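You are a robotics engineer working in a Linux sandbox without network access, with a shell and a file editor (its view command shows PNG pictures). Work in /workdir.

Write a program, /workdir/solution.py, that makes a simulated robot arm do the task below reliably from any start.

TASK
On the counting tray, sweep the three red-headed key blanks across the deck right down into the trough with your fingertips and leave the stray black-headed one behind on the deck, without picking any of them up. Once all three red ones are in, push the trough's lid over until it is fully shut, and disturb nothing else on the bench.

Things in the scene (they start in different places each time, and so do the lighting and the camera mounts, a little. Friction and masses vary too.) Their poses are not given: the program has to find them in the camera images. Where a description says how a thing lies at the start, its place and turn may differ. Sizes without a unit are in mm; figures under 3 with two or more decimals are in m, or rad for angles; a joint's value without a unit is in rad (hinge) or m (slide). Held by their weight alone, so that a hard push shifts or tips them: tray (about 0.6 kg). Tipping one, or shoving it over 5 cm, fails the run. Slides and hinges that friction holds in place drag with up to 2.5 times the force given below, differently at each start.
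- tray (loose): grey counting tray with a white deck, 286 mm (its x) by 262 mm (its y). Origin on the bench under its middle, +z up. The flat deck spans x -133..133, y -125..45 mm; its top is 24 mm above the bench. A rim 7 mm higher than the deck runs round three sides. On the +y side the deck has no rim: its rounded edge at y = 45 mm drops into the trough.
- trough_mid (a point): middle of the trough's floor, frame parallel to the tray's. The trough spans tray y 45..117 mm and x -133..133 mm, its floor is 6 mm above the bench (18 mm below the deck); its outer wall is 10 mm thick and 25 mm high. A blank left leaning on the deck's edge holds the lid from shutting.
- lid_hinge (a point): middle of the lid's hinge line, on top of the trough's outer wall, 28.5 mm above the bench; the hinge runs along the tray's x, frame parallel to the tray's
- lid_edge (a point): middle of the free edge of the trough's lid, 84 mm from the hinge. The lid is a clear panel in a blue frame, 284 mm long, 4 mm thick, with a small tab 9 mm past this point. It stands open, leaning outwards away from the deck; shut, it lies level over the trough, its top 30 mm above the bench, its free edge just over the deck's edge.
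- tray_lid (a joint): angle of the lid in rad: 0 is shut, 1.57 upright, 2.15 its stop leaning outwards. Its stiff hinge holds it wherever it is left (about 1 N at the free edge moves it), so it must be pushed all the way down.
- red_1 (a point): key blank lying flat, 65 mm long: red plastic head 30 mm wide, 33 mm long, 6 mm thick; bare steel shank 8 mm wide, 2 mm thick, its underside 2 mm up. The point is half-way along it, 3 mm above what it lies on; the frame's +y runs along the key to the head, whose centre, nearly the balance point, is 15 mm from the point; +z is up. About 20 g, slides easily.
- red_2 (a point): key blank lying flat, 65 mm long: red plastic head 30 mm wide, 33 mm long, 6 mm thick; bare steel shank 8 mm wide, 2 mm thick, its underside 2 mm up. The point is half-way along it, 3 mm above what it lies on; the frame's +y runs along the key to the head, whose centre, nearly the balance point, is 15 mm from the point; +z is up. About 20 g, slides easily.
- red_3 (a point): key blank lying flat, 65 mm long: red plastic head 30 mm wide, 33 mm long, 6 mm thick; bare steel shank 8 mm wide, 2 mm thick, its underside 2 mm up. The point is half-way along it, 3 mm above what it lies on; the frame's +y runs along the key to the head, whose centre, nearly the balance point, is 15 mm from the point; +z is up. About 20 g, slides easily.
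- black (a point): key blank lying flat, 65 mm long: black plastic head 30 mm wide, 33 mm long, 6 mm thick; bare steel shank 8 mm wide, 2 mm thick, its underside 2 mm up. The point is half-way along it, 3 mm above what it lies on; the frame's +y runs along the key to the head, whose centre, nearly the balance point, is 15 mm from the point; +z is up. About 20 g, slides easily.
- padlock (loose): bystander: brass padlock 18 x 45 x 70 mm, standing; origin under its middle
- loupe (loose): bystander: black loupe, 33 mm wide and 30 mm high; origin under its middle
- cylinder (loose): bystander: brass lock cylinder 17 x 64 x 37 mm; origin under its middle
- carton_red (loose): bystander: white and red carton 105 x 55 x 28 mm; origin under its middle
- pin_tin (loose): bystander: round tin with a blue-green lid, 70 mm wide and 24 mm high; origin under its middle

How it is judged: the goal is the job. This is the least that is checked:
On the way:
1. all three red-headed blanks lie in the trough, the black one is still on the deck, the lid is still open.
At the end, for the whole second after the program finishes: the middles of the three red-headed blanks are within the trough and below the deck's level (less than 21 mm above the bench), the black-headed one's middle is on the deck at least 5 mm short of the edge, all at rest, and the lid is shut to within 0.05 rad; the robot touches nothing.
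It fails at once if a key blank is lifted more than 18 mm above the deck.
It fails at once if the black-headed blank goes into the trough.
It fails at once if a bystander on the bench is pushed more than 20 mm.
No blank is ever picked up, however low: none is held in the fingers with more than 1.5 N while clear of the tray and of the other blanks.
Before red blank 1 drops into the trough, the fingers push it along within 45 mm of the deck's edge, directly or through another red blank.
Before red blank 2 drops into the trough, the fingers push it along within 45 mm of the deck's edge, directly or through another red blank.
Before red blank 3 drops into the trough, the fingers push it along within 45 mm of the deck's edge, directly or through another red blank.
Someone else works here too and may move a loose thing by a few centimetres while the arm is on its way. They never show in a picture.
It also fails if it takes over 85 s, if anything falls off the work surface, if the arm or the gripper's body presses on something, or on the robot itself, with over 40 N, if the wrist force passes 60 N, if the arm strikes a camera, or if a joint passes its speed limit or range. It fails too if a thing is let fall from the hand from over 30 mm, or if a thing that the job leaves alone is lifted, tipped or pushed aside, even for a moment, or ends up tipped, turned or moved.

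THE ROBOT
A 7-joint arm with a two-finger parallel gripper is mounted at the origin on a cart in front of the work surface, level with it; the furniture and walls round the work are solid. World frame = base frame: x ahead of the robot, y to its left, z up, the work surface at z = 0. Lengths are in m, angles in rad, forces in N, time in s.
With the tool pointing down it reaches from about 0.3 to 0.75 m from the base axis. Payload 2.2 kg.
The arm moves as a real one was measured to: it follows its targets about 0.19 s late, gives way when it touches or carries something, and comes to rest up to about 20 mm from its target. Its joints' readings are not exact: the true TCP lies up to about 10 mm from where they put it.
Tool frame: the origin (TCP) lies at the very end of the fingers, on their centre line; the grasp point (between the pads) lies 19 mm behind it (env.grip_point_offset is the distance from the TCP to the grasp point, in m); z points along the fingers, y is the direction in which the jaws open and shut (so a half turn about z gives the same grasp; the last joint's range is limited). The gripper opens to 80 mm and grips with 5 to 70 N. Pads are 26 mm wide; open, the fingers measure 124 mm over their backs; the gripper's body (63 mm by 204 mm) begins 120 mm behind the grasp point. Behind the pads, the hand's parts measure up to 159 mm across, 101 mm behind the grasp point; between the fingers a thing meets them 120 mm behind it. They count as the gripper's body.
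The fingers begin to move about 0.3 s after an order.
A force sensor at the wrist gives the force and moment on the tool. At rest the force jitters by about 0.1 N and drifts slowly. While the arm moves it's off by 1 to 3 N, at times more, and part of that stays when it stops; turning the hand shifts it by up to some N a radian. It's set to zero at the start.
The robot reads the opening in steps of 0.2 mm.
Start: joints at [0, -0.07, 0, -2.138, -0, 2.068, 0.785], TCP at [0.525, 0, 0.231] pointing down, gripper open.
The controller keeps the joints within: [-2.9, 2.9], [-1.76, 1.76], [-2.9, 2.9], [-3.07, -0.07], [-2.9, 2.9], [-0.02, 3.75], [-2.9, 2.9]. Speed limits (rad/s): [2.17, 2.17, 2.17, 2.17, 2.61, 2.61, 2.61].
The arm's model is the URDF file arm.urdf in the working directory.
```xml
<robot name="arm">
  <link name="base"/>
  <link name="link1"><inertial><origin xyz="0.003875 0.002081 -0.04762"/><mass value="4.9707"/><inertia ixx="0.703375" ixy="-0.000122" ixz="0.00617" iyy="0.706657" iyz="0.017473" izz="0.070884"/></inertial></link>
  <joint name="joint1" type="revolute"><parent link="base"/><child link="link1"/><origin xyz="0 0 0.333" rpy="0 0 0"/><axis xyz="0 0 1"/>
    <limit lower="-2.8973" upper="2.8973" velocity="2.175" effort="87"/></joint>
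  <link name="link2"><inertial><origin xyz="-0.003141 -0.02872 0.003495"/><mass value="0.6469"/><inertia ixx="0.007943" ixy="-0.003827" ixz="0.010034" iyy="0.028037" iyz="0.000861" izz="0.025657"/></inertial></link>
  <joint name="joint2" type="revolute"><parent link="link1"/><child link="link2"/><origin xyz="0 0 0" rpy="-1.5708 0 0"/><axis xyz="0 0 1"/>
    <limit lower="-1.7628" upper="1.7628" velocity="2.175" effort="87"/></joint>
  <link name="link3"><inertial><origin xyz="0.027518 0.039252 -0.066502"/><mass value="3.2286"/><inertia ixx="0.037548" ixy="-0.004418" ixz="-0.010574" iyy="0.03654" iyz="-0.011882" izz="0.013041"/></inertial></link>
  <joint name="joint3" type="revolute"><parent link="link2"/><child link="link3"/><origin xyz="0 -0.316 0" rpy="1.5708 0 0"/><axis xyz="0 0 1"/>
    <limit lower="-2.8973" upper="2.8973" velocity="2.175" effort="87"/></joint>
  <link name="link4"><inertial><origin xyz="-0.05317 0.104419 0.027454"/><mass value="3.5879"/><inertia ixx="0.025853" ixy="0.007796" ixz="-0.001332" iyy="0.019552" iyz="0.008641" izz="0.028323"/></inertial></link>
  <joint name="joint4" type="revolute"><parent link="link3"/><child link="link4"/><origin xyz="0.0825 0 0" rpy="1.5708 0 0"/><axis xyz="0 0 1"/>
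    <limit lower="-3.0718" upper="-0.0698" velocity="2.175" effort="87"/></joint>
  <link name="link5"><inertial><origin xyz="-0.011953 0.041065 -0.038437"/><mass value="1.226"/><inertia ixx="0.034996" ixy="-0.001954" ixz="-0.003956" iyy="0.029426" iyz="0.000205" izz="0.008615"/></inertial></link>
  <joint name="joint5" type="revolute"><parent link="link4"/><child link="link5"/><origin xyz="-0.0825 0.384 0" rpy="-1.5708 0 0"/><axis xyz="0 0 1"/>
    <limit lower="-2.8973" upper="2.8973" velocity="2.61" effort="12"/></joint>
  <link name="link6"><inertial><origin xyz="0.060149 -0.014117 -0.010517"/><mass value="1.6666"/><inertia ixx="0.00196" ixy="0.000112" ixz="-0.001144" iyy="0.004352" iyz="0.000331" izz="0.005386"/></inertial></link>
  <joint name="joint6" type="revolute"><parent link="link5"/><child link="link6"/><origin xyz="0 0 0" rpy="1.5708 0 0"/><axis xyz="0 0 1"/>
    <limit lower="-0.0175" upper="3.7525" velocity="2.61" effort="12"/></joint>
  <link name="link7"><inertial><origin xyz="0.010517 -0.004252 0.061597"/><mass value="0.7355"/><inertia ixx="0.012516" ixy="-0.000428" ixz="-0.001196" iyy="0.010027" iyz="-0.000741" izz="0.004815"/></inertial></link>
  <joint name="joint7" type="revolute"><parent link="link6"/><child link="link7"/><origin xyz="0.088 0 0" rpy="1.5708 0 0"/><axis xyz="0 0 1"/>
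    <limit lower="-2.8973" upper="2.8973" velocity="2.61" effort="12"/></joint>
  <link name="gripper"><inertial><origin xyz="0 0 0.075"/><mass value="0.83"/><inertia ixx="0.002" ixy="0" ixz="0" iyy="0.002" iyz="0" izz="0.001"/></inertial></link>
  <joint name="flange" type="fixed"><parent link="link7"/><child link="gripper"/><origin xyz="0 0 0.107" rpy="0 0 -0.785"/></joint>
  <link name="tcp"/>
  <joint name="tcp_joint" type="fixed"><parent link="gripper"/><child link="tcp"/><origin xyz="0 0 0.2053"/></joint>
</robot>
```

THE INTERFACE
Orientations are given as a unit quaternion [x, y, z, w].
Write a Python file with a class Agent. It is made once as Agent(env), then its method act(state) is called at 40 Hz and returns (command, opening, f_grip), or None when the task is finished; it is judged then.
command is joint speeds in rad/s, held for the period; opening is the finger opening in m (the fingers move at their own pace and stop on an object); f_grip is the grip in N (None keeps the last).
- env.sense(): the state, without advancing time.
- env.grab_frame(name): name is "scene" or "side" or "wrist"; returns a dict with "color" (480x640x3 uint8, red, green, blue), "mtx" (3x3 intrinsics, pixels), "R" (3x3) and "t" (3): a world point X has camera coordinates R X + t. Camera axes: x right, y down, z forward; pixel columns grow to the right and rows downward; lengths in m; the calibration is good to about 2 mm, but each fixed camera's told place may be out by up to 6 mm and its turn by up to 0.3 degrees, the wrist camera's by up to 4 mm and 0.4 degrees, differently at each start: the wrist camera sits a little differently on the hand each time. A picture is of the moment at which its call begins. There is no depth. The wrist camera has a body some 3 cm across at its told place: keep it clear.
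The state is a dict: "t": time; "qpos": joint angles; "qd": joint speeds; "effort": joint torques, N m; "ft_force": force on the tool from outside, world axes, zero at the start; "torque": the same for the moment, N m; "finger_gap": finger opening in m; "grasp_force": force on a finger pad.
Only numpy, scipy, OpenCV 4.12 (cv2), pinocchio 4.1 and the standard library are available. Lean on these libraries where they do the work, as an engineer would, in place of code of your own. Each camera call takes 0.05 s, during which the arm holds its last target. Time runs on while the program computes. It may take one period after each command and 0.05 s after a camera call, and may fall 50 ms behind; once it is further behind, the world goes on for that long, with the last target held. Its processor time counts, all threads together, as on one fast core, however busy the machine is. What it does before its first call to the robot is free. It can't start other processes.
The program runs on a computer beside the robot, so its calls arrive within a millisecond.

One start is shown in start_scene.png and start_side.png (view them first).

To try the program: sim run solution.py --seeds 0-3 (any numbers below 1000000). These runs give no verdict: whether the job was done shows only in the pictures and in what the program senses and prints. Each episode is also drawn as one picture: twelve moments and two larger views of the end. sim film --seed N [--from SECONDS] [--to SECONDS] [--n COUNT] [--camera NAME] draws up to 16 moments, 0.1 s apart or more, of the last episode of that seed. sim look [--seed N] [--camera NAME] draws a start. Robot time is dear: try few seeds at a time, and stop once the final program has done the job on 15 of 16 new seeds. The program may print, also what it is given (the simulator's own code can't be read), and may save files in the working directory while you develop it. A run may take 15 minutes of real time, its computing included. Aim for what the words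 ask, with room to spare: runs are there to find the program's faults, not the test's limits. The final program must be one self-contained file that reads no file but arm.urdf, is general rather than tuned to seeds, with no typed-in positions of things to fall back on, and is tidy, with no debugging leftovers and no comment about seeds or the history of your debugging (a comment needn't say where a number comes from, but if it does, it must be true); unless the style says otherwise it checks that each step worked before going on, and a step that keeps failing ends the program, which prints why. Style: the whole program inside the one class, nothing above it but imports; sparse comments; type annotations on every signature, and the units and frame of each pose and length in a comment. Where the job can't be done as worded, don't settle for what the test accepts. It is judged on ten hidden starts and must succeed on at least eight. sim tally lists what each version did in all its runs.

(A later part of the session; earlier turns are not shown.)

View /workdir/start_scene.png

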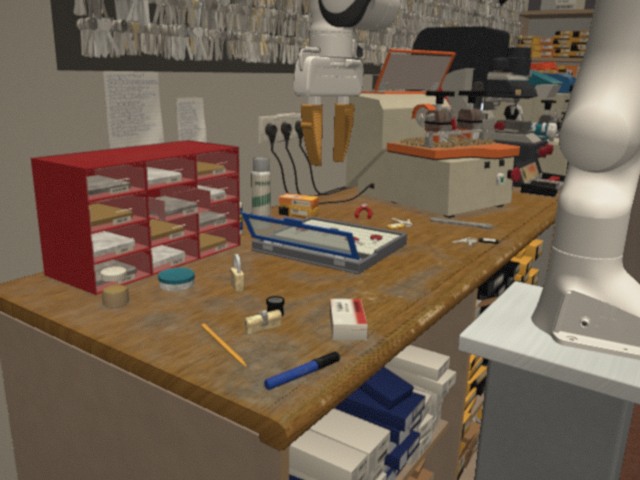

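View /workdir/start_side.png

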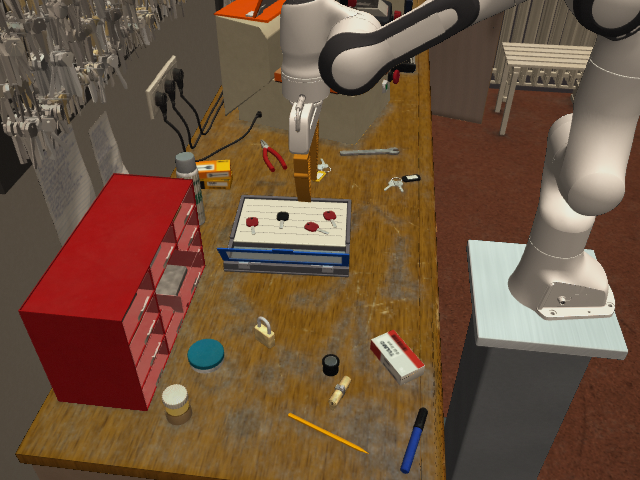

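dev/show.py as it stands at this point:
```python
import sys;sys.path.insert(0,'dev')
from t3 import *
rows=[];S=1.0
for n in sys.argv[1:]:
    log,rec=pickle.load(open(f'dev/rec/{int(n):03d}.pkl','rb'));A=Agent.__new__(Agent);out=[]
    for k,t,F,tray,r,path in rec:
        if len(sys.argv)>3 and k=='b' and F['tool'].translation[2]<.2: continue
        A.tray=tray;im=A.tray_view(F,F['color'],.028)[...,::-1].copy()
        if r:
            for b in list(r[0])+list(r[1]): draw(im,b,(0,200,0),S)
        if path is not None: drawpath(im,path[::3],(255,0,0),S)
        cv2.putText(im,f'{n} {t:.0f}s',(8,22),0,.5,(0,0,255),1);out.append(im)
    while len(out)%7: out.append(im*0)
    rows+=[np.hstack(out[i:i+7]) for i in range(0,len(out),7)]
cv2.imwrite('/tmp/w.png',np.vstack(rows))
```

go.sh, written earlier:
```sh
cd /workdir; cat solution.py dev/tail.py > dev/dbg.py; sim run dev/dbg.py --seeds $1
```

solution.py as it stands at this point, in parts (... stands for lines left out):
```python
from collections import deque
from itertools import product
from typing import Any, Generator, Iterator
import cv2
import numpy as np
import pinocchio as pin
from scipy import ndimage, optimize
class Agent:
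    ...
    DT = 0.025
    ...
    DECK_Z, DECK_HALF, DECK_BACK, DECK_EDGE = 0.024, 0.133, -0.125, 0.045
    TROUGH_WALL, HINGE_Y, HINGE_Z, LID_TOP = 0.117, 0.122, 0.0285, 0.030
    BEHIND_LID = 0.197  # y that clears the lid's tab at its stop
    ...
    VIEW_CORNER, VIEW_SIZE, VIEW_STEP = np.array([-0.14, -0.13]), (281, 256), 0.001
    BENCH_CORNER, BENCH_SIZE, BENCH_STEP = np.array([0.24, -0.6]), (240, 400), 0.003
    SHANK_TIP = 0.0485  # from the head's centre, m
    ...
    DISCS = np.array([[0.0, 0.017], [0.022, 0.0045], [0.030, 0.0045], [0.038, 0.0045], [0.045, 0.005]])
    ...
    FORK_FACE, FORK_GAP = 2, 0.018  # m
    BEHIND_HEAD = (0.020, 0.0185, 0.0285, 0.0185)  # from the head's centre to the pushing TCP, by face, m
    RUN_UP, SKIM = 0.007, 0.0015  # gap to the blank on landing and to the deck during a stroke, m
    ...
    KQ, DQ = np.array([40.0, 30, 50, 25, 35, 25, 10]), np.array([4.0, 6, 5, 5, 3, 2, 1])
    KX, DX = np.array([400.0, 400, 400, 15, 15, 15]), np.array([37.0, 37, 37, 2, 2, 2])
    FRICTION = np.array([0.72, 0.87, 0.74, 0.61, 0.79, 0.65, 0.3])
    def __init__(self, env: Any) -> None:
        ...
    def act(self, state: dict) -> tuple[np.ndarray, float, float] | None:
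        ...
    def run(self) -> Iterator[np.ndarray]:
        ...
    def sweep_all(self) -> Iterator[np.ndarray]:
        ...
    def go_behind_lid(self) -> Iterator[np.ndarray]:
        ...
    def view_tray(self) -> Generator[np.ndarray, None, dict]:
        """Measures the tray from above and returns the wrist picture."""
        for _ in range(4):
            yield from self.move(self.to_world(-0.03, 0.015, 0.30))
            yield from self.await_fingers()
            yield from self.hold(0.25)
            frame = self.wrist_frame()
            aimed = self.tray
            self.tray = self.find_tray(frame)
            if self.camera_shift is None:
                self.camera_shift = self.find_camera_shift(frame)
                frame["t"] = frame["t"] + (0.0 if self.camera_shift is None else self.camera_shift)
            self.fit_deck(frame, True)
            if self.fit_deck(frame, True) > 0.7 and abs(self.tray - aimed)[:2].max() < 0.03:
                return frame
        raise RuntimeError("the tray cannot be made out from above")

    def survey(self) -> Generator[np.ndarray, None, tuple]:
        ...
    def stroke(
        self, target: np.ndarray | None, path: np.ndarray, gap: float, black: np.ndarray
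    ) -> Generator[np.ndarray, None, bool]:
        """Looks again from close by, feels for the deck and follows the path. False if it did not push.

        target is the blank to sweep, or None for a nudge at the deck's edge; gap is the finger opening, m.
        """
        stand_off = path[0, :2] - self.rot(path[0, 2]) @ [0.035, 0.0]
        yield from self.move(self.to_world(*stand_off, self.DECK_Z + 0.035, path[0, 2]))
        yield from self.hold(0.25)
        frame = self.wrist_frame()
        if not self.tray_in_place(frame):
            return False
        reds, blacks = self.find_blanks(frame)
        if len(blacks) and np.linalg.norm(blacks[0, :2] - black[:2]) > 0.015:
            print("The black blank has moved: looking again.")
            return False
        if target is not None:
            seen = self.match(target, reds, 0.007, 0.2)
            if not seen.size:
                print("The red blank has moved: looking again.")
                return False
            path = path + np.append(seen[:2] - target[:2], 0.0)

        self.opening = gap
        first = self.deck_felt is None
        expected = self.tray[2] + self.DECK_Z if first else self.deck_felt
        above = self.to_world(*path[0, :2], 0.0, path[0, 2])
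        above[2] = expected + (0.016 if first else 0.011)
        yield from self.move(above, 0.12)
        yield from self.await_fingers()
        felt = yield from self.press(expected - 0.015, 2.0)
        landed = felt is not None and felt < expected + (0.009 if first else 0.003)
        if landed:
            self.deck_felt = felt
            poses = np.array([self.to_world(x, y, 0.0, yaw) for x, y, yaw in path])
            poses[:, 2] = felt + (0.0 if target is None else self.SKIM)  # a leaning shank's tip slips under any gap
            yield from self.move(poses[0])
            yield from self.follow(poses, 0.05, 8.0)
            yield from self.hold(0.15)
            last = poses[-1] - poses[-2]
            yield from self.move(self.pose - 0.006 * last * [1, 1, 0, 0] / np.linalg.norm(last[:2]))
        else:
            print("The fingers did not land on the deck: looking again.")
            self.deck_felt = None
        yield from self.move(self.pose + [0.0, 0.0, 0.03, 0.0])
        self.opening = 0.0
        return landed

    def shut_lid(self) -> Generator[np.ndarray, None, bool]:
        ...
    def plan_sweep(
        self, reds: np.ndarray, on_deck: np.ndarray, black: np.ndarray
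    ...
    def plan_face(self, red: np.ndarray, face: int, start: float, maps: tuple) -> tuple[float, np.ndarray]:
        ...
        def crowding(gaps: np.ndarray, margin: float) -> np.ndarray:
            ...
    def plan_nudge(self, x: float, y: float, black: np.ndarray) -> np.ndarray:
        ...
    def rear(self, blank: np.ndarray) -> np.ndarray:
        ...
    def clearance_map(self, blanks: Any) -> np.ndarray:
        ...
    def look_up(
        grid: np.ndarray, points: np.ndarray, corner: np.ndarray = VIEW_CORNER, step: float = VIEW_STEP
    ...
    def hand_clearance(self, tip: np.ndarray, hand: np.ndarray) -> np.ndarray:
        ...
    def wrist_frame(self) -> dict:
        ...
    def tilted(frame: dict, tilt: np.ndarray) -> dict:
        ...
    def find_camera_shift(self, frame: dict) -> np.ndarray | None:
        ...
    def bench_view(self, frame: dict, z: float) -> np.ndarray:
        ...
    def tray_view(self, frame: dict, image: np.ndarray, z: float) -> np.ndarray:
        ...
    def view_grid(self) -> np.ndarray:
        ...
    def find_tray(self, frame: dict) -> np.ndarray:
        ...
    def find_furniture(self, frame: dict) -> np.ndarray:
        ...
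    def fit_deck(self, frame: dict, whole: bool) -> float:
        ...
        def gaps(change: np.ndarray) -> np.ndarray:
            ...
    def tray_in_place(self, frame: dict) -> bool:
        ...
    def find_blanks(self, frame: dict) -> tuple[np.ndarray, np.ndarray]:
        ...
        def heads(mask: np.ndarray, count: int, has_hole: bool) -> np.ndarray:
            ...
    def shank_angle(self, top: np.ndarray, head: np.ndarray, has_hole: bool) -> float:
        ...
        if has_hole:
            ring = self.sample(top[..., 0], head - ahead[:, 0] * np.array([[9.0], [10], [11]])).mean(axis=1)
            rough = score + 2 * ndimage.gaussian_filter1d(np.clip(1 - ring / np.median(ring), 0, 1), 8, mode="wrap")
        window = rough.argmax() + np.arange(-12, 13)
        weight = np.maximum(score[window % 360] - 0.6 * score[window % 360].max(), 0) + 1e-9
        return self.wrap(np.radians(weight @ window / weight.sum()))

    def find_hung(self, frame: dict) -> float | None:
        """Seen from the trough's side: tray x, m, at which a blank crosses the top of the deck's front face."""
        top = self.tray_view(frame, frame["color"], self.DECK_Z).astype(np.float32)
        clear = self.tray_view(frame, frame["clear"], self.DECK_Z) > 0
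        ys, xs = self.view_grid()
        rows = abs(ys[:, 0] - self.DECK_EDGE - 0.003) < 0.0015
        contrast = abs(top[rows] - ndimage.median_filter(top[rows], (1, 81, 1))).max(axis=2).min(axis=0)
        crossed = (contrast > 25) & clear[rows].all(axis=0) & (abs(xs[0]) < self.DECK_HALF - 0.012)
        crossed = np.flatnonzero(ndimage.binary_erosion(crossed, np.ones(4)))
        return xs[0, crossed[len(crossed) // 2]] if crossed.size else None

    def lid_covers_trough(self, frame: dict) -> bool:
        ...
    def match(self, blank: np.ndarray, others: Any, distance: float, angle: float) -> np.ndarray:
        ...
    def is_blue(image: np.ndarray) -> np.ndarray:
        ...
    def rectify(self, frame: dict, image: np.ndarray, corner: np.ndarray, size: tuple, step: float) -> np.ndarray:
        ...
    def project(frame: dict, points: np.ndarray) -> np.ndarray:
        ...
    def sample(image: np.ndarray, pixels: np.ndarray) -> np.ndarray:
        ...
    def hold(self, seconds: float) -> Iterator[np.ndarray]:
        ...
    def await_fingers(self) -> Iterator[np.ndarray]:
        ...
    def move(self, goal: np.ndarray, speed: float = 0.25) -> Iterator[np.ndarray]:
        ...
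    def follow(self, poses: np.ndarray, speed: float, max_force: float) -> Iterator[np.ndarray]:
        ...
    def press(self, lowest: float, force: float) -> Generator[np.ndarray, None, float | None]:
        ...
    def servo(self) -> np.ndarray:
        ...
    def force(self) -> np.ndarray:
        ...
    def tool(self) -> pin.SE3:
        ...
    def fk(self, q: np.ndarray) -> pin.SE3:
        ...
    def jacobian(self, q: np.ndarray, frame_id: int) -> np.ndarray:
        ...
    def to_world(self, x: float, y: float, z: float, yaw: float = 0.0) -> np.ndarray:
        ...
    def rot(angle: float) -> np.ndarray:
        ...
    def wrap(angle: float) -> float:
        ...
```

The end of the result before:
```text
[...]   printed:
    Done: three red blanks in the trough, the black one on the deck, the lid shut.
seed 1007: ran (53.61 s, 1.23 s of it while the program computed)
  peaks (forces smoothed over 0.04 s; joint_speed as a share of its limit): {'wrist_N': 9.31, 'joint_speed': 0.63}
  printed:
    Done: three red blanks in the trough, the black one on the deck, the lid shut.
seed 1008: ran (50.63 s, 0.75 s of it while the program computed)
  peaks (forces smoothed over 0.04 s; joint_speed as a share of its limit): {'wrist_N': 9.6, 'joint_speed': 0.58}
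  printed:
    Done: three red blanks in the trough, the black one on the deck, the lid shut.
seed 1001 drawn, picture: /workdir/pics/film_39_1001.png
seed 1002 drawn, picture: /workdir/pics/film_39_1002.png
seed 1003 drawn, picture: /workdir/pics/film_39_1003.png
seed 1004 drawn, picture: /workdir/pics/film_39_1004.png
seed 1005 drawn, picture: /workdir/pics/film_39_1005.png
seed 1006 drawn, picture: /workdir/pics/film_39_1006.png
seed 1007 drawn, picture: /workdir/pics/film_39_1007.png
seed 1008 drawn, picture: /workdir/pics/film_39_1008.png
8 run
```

```bash
cd /workdir; bash dev/go.sh 1001 | tee /tmp/o | cut -c1-150; python3 dev/show.py $(grep -oP 'rec \K\d+' /tmp/o)
```

View /tmp/w.png

View /workdir/pics/film_39_1003.png

```text
seed 1001: ran (65.28 s, 1.32 s of it while the program computed)
  peaks (forces smoothed over 0.04 s; joint_speed as a share of its limit): {'wrist_N': 9.41, 'joint_speed': 0.64}
  printed:
    1.5 stroke gap 0.0 [ 93.6 -36.3  97.3] head [7.3 8.6] tray [528.2 -99.2   2.  228.3] tilt [1.2 0.6] black [  -2.2    2.3 -127.7]
      close: dtray [ 2.1  0.9 -0.1  6.4]
      felt 26.9 vis 25.9
      follow err [-0.5 -0.5 -1.2] [0.5 1.2 0. ] F [-0.8 -1.2 -1.4] [1.2 0.7 0.1]
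    11.6 stroke gap 0.0 [ 29.9 -63.2  74.9] head [-15.1  17.2] tray [529.1 -99.2   2.4 227.4] tilt [1.2 0.3] black [  -2.2    2.1 -127.6]
      close: dtray [ 0.8  2.9 -1.1  8.6]
      felt 26.5 vis 25.3
      follow err [-0.9 -0.6 -1.2] [0.7 1.2 1.1] F [-2.4 -1.  -2.1] [1.4 0.9 0.4]
    22.3 stroke gap 0.018 [-93.3 -32.  -51.1] head [128.9  90. ] tray [ 528.6 -100.3    3.5  227.6] tilt [0.9 0.4] black [  -1.9    2.1 -127.7]
      close: dtray [ 0.   5.1 -2.2 10.1]
    The red blank has moved: looking again.
    29.4 stroke gap 0.018 [-93.5 -31.7 -51.5] head [128.6  90. ] tray [ 529.2 -100.8    3.2  227. ] tilt [0.9 0.2] black [  -2.1    2.1 -127.8]
      close: dtray [-0.7  5.8 -1.8 11. ]
    The red blank has moved: looking again.
    35.9 stroke gap 0.018 [-94.1 -32.  -50.8] head [129.2  90. ] tray [528.5 -98.4   2.2 227.3] tilt [1.3 0.4] black [  -2.3    2.  -127.7]
      close: dtray [ 0.2  3.4 -0.8 10.9]
      felt 25.8 vis 25.4
      follow err [-0.2 -1.2 -1.1] [1.5 0.3 0.1] F [-1.8 -1.1 -1.9] [1.1 2.6 0.7]
    48.0 stroke gap 0.0 None head [0. 0.] tray [ 528.3 -100.2    3.2  228.6] tilt [0.9 0.4] black [  -1.9    2.2 -127.7]
      close: dtray [ 4.2  9.8 -1.6  9.1]
      felt 25.4 vis 25.7
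      follow err [-2.2 -0.7 -2.2] [0.9 2.3 0.4] F [-0.  -1.9 -2.1] [1.9 1.2 1.2]
      close: dtray [10.7  9.6 -0.1  4.1]
      hung None
    57.5 lid tray [538.4 -91.5   3.6 233.1]
      follow err [-1.7 -1.1 -1.7] [1.7 2.9 1.7] F [-2.1 -1.5  0. ] [0.2 1.4 4.2]
      felt 31.1 vis 27.6
    Done: three red blanks in the trough, the black one on the deck, the lid shut.
    rec 3679
seed 1001 drawn, picture: /workdir/pics/film_40_1001.png
1 run
```

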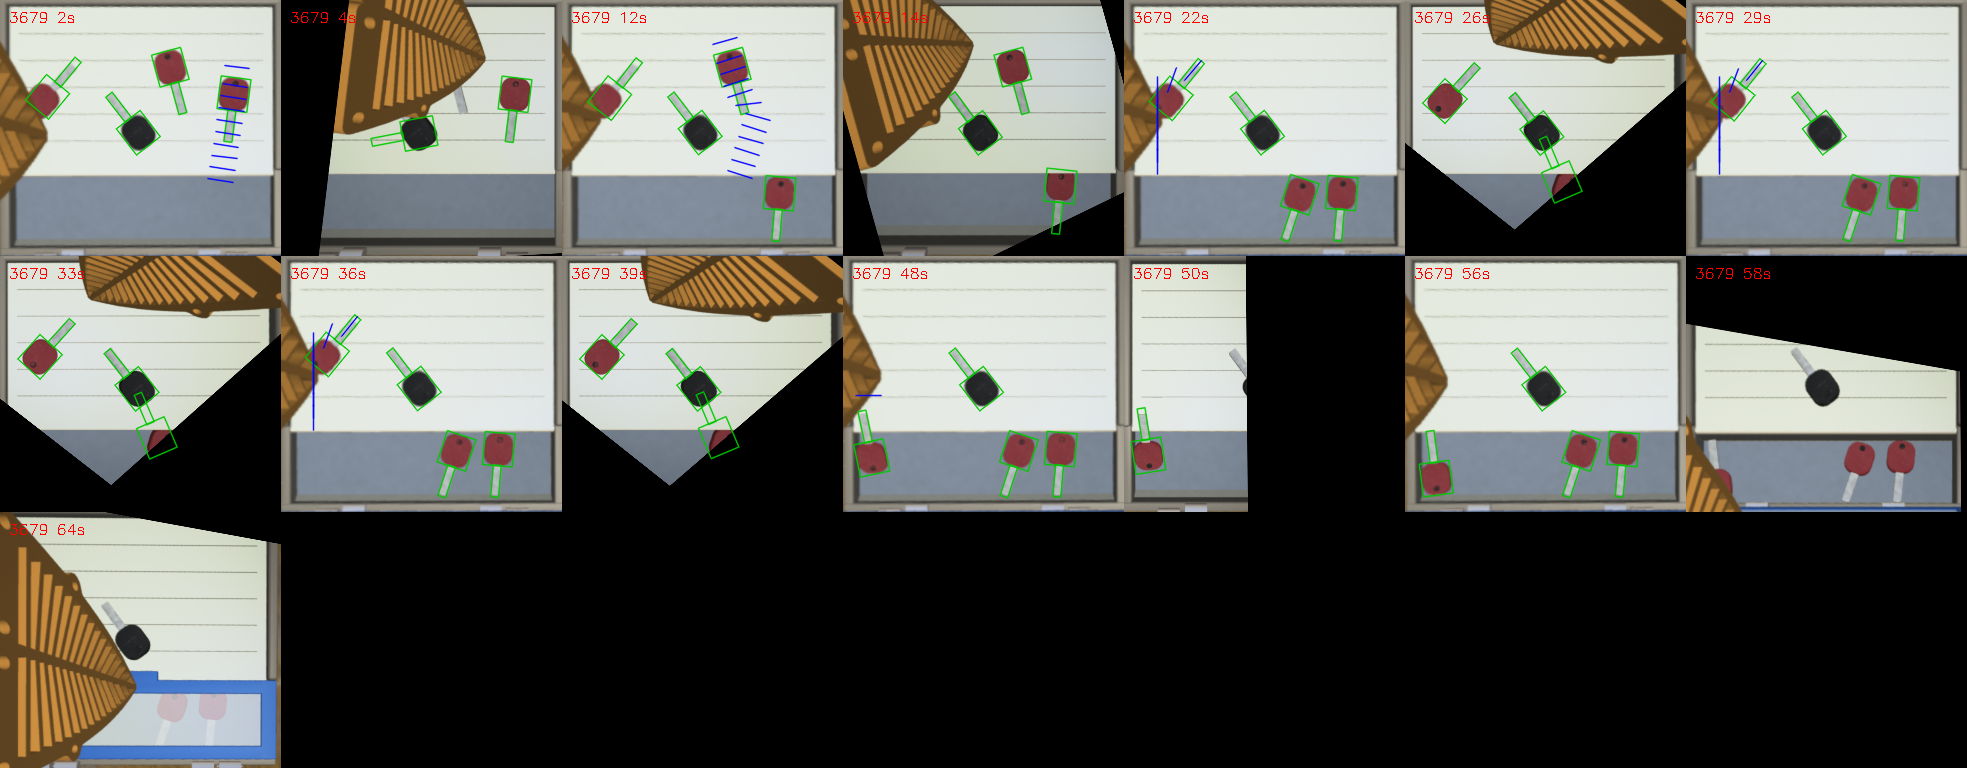

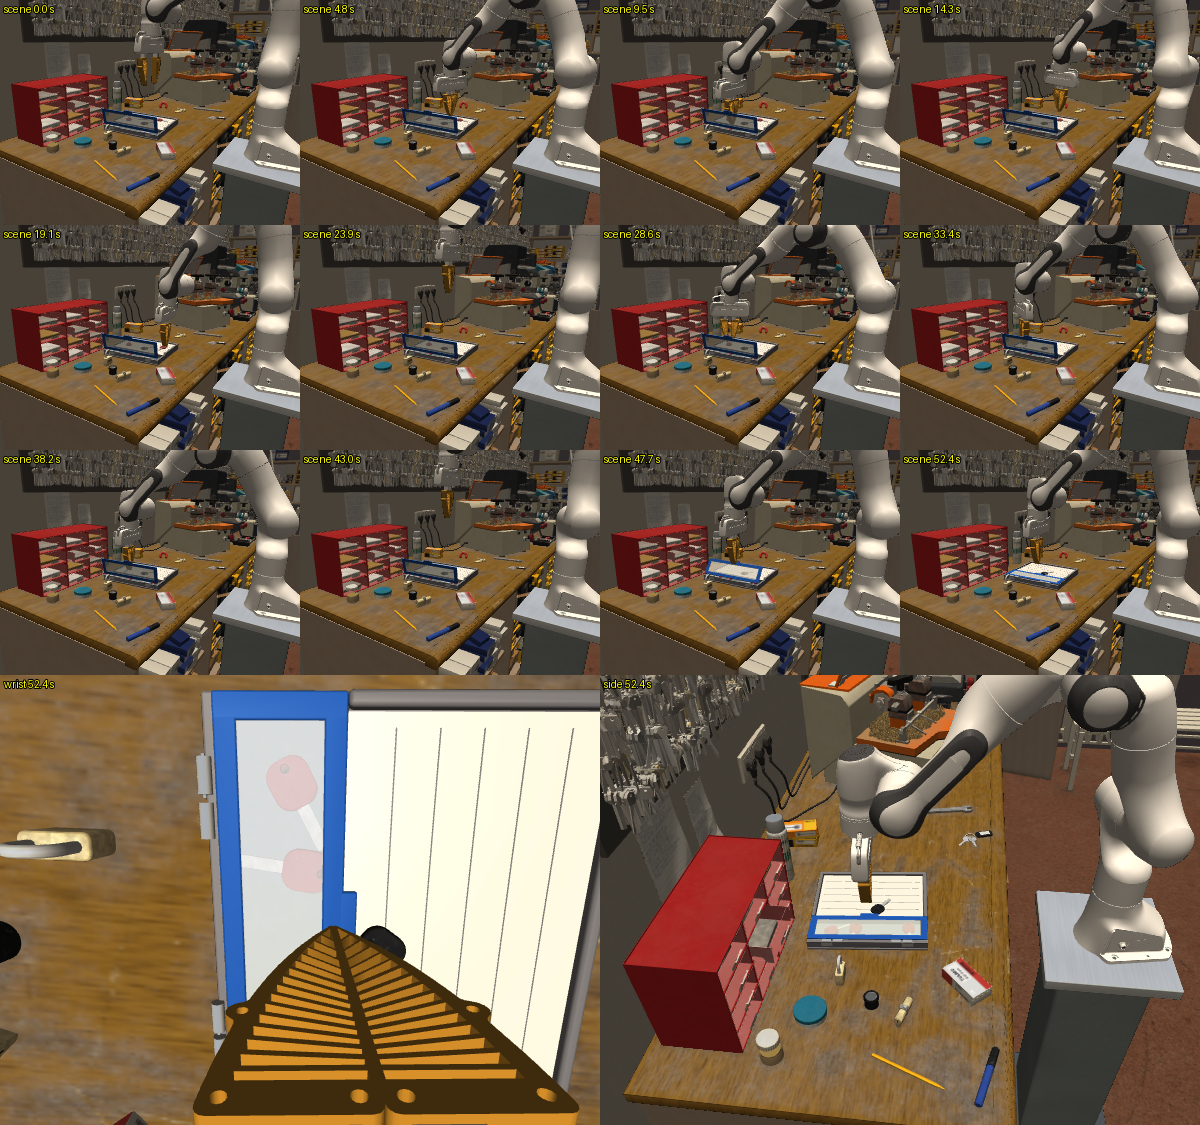

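```bash
cd /workdir; python3 - <<'E'
s=open('solution.py').read()
def rep(a,b):
    global s
    assert s.count(a)==1,a
    s=s.replace(a,b)
rep('''            yield from self.move(self.to_world(-0.03, 0.015, 0.30))
''','''            # From here the fingertip shows against the deck's near front corner, clear of the blanks.
            yield from self.move(self.to_world(-0.043, 0.035, 0.315))
''')
rep('self.match(target, reds, 0.007, 0.2)','self.match(target, reds, 0.009, 0.2)')
open('solution.py','w').write(s)
s=open('dev/tail.py').read()
rep("    def find_hung","    def find_camera_shift(s, f):\n        r=super().find_camera_shift(f); print('  shift', None if r is None else r*1e3); return r\n    def find_hung")
open('dev/tail.py','w').write(s)
E
bash dev/go.sh 1001,10,23 | grep -v -e follow -e felt | tee /tmp/o | cut -c1-150; python3 dev/show.py $(grep -oP 'rec \K\d+' /tmp/o)
```

View /tmp/w.png

```text
seed 1001: ran (42.09 s, 1.09 s of it while the program computed)
  peaks (forces smoothed over 0.04 s; joint_speed as a share of its limit): {'wrist_N': 9.92, 'joint_speed': 0.39}
  printed:
      shift [3.4 2.1 0. ]
    1.5 stroke gap 0.0 [ 93.3 -36.6  97.4] head [7.4 0. ] tray [529.4 -92.4  -1.4 225.1] tilt [2.5 0.5] black [  -3.1    1.9 -127.5]
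      close: dtray [ 0.8 -4.5  3.8  9.3]
    12.1 stroke gap 0.0 [ 29.4 -63.7  75. ] head [-15.   0.] tray [528.9 -91.5  -1.3 225.4] tilt [2.6 0.6] black [  -3.     1.9 -127.6]
      close: dtray [ 1.3 -4.5  2.8 11.2]
    22.6 stroke gap 0.0 [-99.9 -30.  -46.7] head [-46.7   8.6] tray [529.  -91.6  -1.1 225.9] tilt [2.6 0.6] black [  -3.1    1.8 -127.5]
      close: dtray [ 2.9  1.3  2.  14.7]
      close: dtray [ 4.5 -3.4  1.5 15. ]
      hung None
    34.4 lid tray [536.  -92.5  -0.6 237.8]
    Done: three red blanks in the trough, the black one on the deck, the lid shut.
    rec 3679
seed 10: ran (41.98 s, 0.81 s of it while the program computed)
  peaks (forces smoothed over 0.04 s; joint_speed as a share of its limit): {'wrist_N': 10.1, 'joint_speed': 0.38}
  printed:
      shift [-2.2  1.7  0. ]
    1.5 stroke gap 0.0 [ 98.7 -15.5 112.1] head [22.1  8.6] tray [ 568.8 -193.5   -2.3 -203.6] tilt [ 1.6 -0. ] black [-26.8 -39.3  55.3]
      close: dtray [-2.8 -1.7  2.7  9.7]
    11.5 stroke gap 0.0 [-96.8 -65.3  81.1] head [-8.9 -8.6] tray [ 567.6 -193.1   -1.8 -203.2] tilt [1.6 0. ] black [-26.6 -39.3  55.2]
      close: dtray [-0.2  4.5  0.9 13.9]
    21.8 stroke gap 0.0 [ 24.5 -74.6  46.9] head [-43.1   0. ] tray [ 569.  -192.3   -2.2 -204.3] tilt [ 1.8 -0.1] black [-26.9 -39.5  55.4]
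      close: dtray [-2.5  0.2  1.9 12.8]
      close: dtray [ 4.2 -1.   0.9 10. ]
      hung None
    34.2 lid tray [ 572.5 -192.5   -1.4 -192.9]
    Done: three red blanks in the trough, the black one on the deck, the lid shut.
    rec 5730
seed 23: ran (41.71 s, 0.98 s of it while the program computed)
  peaks (forces smoothed over 0.04 s; joint_speed as a share of its limit): {'wrist_N': 9.33, 'joint_speed': 0.58}
  printed:
      shift [1.8 2.6 0. ]
    1.5 stroke gap 0.0 [ 93.6 -18.7  84. ] head [-6.  0.] tray [ 554.  -122.5    0.9 -228.6] tilt [ 3.3 -0.5] black [ -52.1  -83.6 -171.6]
      close: dtray [-2.7 -6.8  4.3 10.8]
    11.5 stroke gap 0.0 [ 34.3 -45.4  79.6] head [-10.4   0. ] tray [ 552.  -121.9    1.5 -228. ] tilt [ 3.4 -0.1] black [ -52.   -83.6 -171.6]
      close: dtray [-1.  -7.5  4.2 11.4]
    21.6 stroke gap 0.0 [ -8.3   3.6 -99.5] head [80.5 -8.6] tray [ 552.5 -121.7    1.8 -228.1] tilt [ 3.4 -0.2] black [ -51.8  -83.6 -171.6]
      close: dtray [-1.2 -6.3  2.7 11.9]
      close: dtray [ 2.3 -3.1  1.3 17.9]
      hung None
    34.0 lid tray [ 554.7 -125.1    2.9 -210.2]
    Done: three red blanks in the trough, the black one on the deck, the lid shut.
    rec 8720
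seed 10 drawn, picture: /workdir/pics/film_43_10.png
seed 23 drawn, picture: /workdir/pics/film_43_23.png
seed 1001 drawn, picture: /workdir/pics/film_43_1001.png
3 run
```

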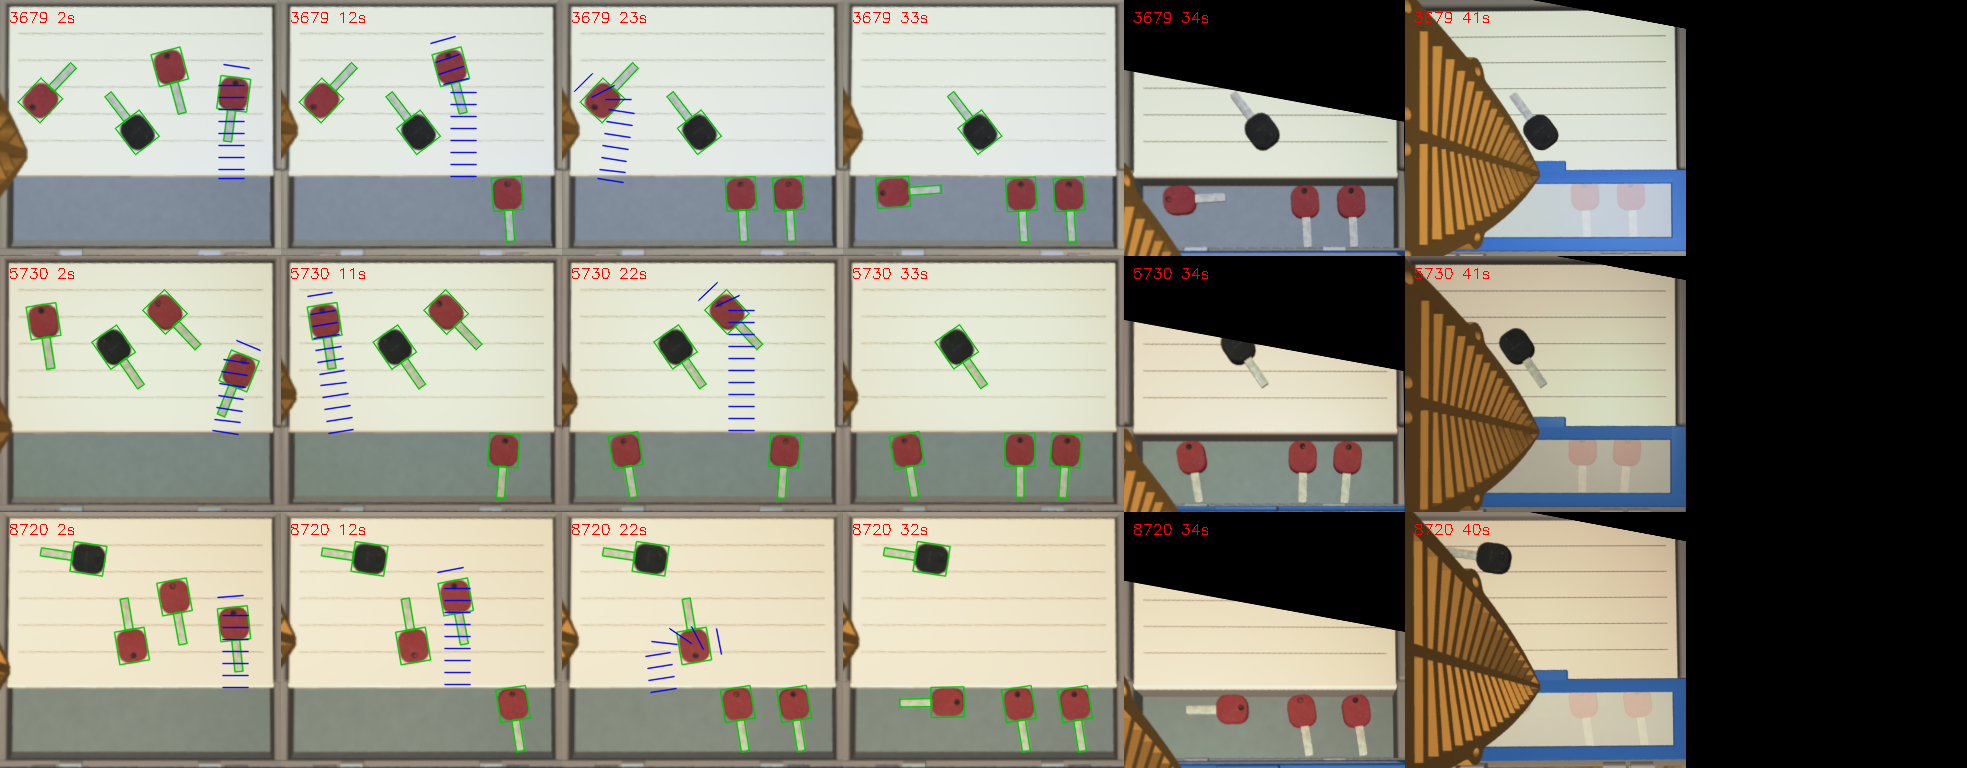

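```bash
cd /workdir; sed -i 's/to_world(-0.043, 0.035, 0.315)/to_world(-0.04, 0.035, 0.315)/' solution.py; md5sum solution.py; sim run solution.py --seeds 2001-2008 | tee /tmp/f1
```

```text
8ece17563969329de2d8932ebd289cba  solution.py
seed 2001: ran (49.33 s, 1.06 s of it while the program computed)
  peaks (forces smoothed over 0.04 s; joint_speed as a share of its limit): {'wrist_N': 9.66, 'joint_speed': 0.63}
  printed:
    Done: three red blanks in the trough, the black one on the deck, the lid shut.
seed 2002: ran (41.78 s, 1.12 s of it while the program computed)
  peaks (forces smoothed over 0.04 s; joint_speed as a share of its limit): {'wrist_N': 9.43, 'joint_speed': 0.6}
  printed:
    Done: three red blanks in the trough, the black one on the deck, the lid shut.
seed 2003: ran (39.94 s, 0.99 s of it while the program computed)
  peaks (forces smoothed over 0.04 s; joint_speed as a share of its limit): {'wrist_N': 9.56, 'joint_speed': 0.4}
  printed:
    Done: three red blanks in the trough, the black one on the deck, the lid shut.
seed 2004: ran (51.84 s, 0.92 s of it while the program computed)
  peaks (forces smoothed over 0.04 s; joint_speed as a share of its limit): {'wrist_N': 9.99, 'joint_speed': 0.62}
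  printed:
    Done: three red blanks in the trough, the black one on the deck, the lid shut.
seed 2005: ran (41.48 s, 0.95 s of it while the program computed)
  peaks (forces smoothed over 0.04 s; joint_speed as a share of its limit): {'wrist_N': 9.68, 'joint_speed': 0.6}
  printed:
    Done: three red blanks in the trough, the black one on the deck, the lid shut.
seed 2006: ran (50.12 s, 1.24 s of it while the program computed)
  peaks (forces smoothed over 0.04 s; joint_speed as a share of its limit): {'wrist_N': 9.31, 'joint_speed': 0.61}
  printed:
    Done: three red blanks in the trough, the black one on the deck, the lid shut.
seed 2007: ran (43.08 s, 0.96 s of it while the program computed)
  peaks (forces smoothed over 0.04 s; joint_speed as a share of its limit): {'wrist_N': 10.95, 'joint_speed': 0.66}
  printed:
    Done: three red blanks in the trough, the black one on the deck, the lid shut.
seed 2008: ran (50.18 s, 1.23 s of it while the program computed)
  peaks (forces smoothed over 0.04 s; joint_speed as a share of its limit): {'wrist_N': 10.04, 'joint_speed': 0.63}
  printed:
    Done: three red blanks in the trough, the black one on the deck, the lid shut.
seed 2001 drawn, picture: /workdir/pics/film_51_2001.png
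seed 2002 drawn, picture: /workdir/pics/film_51_2002.png
seed 2003 drawn, picture: /workdir/pics/film_51_2003.png
seed 2004 drawn, picture: /workdir/pics/film_51_2004.png
seed 2005 drawn, picture: /workdir/pics/film_51_2005.png
seed 2006 drawn, picture: /workdir/pics/film_51_2006.png
seed 2007 drawn, picture: /workdir/pics/film_51_2007.png
seed 2008 drawn, picture: /workdir/pics/film_51_2008.png
8 run
```

```bash
cd /workdir; sim run solution.py --seeds 2009-2016 | grep -v drawn; python3 - <<'E'
import cv2,glob,numpy as np
out=[]
for s in range(2001,2017):
    im=cv2.imread(glob.glob(f'pics/film_*_{s}.png')[-1]); h=im.shape[0]
    c=im[675:,:]; c=np.hstack([c[:,100:600],cv2.resize(c[130:400,730:1030],(c.shape[0]*300//270,c.shape[0]))]); c=cv2.resize(c,None,fx=.62,fy=.62,interpolation=cv2.INTER_AREA)
    cv2.putText(c,str(s),(5,22),0,.7,(255,255,255),2); out.append(c)
out+=[out[0]*0]*2
cv2.imwrite('/tmp/w.png',np.vstack([np.hstack(out[i:i+3]) for i in range(0,18,3)]))
E
```

View /tmp/w.png

```text
seed 2009: ran (44.72 s, 1.42 s of it while the program computed)
  peaks (forces smoothed over 0.04 s; joint_speed as a share of its limit): {'wrist_N': 9.76, 'joint_speed': 0.62}
  printed:
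    Done: three red blanks in the trough, the black one on the deck, the lid shut.
seed 2010: ran (42.53 s, 1.18 s of it while the program computed)
  peaks (forces smoothed over 0.04 s; joint_speed as a share of its limit): {'wrist_N': 10.31, 'joint_speed': 0.39}
  printed:
    Done: three red blanks in the trough, the black one on the deck, the lid shut.
seed 2011: ran (52.68 s, 1.21 s of it while the program computed)
  peaks (forces smoothed over 0.04 s; joint_speed as a share of its limit): {'wrist_N': 9.57, 'joint_speed': 0.65}
  printed:
    Done: three red blanks in the trough, the black one on the deck, the lid shut.
seed 2012: ran (42.94 s, 1.29 s of it while the program computed)
  peaks (forces smoothed over 0.04 s; joint_speed as a share of its limit): {'wrist_N': 8.99, 'joint_speed': 0.41}
  printed:
    Done: three red blanks in the trough, the black one on the deck, the lid shut.
seed 2013: ran (40.68 s, 0.78 s of it while the program computed)
  peaks (forces smoothed over 0.04 s; joint_speed as a share of its limit): {'wrist_N': 10.26, 'joint_speed': 0.58}
  printed:
    Done: three red blanks in the trough, the black one on the deck, the lid shut.
seed 2014: ran (43.05 s, 0.7 s of it while the program computed)
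  peaks (forces smoothed over 0.04 s; joint_speed as a share of its limit): {'wrist_N': 10.36, 'joint_speed': 0.59}
  printed:
    Done: three red blanks in the trough, the black one on the deck, the lid shut.
seed 2015: ran (41.86 s, 0.96 s of it while the program computed)
  peaks (forces smoothed over 0.04 s; joint_speed as a share of its limit): {'wrist_N': 10.28, 'joint_speed': 0.38}
  printed:
    Done: three red blanks in the trough, the black one on the deck, the lid shut.
seed 2016: ran (43.18 s, 0.82 s of it while the program computed)
  peaks (forces smoothed over 0.04 s; joint_speed as a share of its limit): {'wrist_N': 9.99, 'joint_speed': 0.47}
  printed:
    Done: three red blanks in the trough, the black one on the deck, the lid shut.
8 run
```

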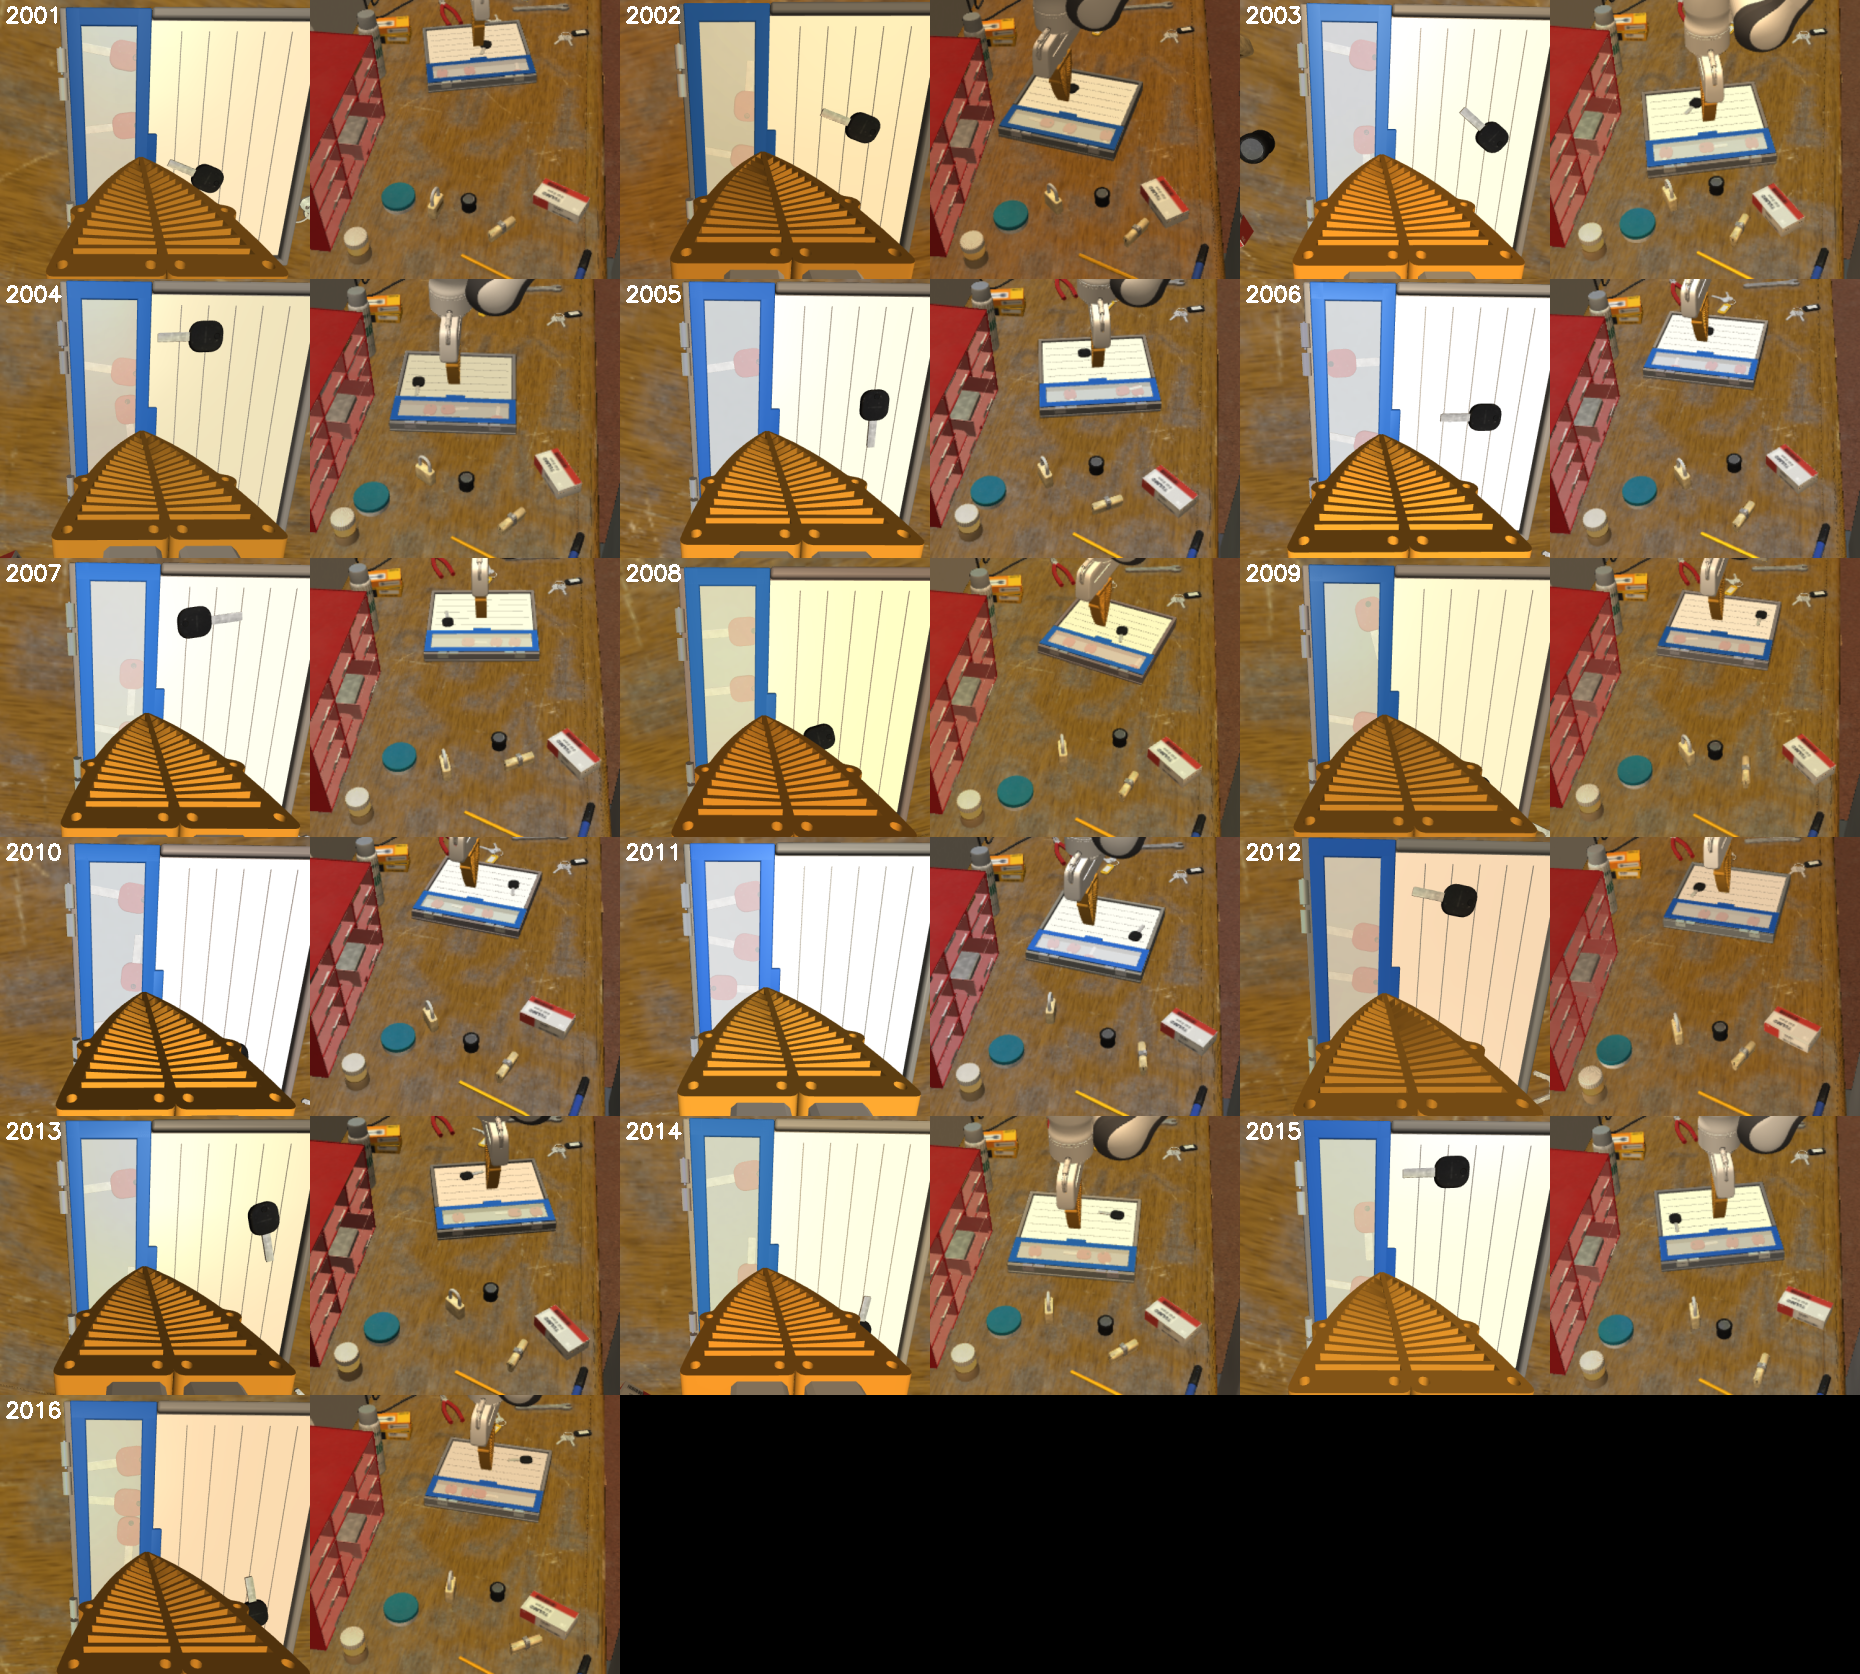

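```bash
cd /workdir; md5sum solution.py; python3 - <<'E'
import ast
s=open('solution.py').read();t=ast.parse(s)
print({type(n).__name__ for n in t.body})
print([f.name for f in ast.walk(t) if isinstance(f,ast.FunctionDef) and (f.returns is None or any(a.annotation is None and a.arg!='self' for a in f.args.args))])
print([f.name for f in ast.walk(t) if isinstance(f,ast.FunctionDef) and s.count(f.name)<2])
E
grep -niE 'seed|debug|open\(' solution.py; sim tally | tail -25
```

```text
8ece17563969329de2d8932ebd289cba  solution.py
{'Import', 'ClassDef', 'ImportFrom'}
[]
['__init__']
versions 1-3: 12 runs
version 4, dev/dbg.py: 1 runs, on seeds 1; peak wrist force 10 N, highest fall 2 mm, largest shift of a thing to be left alone 0 mm
version 5, dev/dbg.py: 4 runs, on seeds 0,11,15,23; peak wrist force 10 N, highest fall 2 mm, largest shift of a thing to be left alone 0 mm
version 6, dev/dbg.py: 1 runs, on seeds 11; peak wrist force 10 N, highest fall 2 mm, largest shift of a thing to be left alone 0 mm
version 7, dev/dbg.py: 4 runs, on seeds 9,11,19,24; peak wrist force 10 N, highest fall 2 mm, largest shift of a thing to be left alone 0 mm
version 8, dev/dbg2.py: 1 runs, on seeds 19; peak wrist force 9 N, highest fall 2 mm, largest shift of a thing to be left alone 0 mm
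version 9, dev/dbg2.py: 1 runs, on seeds 11; peak wrist force 10 N, highest fall 3 mm, largest shift of a thing to be left alone 0 mm
version 10, dev/dbg.py: 4 runs, on seeds 12,18,22,29; peak wrist force 10 N, highest fall 2 mm, largest shift of a thing to be left alone 0 mm
version 11, dev/dbg.py: 3 runs, on seeds 4,8,18; peak wrist force 10 N, highest fall 2 mm, largest shift of a thing to be left alone 0 mm
version 12, solution.py: 8 runs, on seeds 1001-1008; peak wrist force 11 N, highest fall 3 mm, largest shift of a thing to be left alone 0 mm
version 13, dev/dbg.py: 1 runs, on seeds 1001; peak wrist force 9 N, highest fall 2 mm, largest shift of a thing to be left alone 0 mm
version 14, dev/dbg.py: 3 runs, on seeds 10,23,1001; peak wrist force 10 N, highest fall 2 mm, largest shift of a thing to be left alone 0 mm
version 15, solution.py as it stands: 16 runs, on seeds 2001-2016; peak wrist force 11 N, highest fall 3 mm, largest shift of a thing to be left alone 0 mm
```

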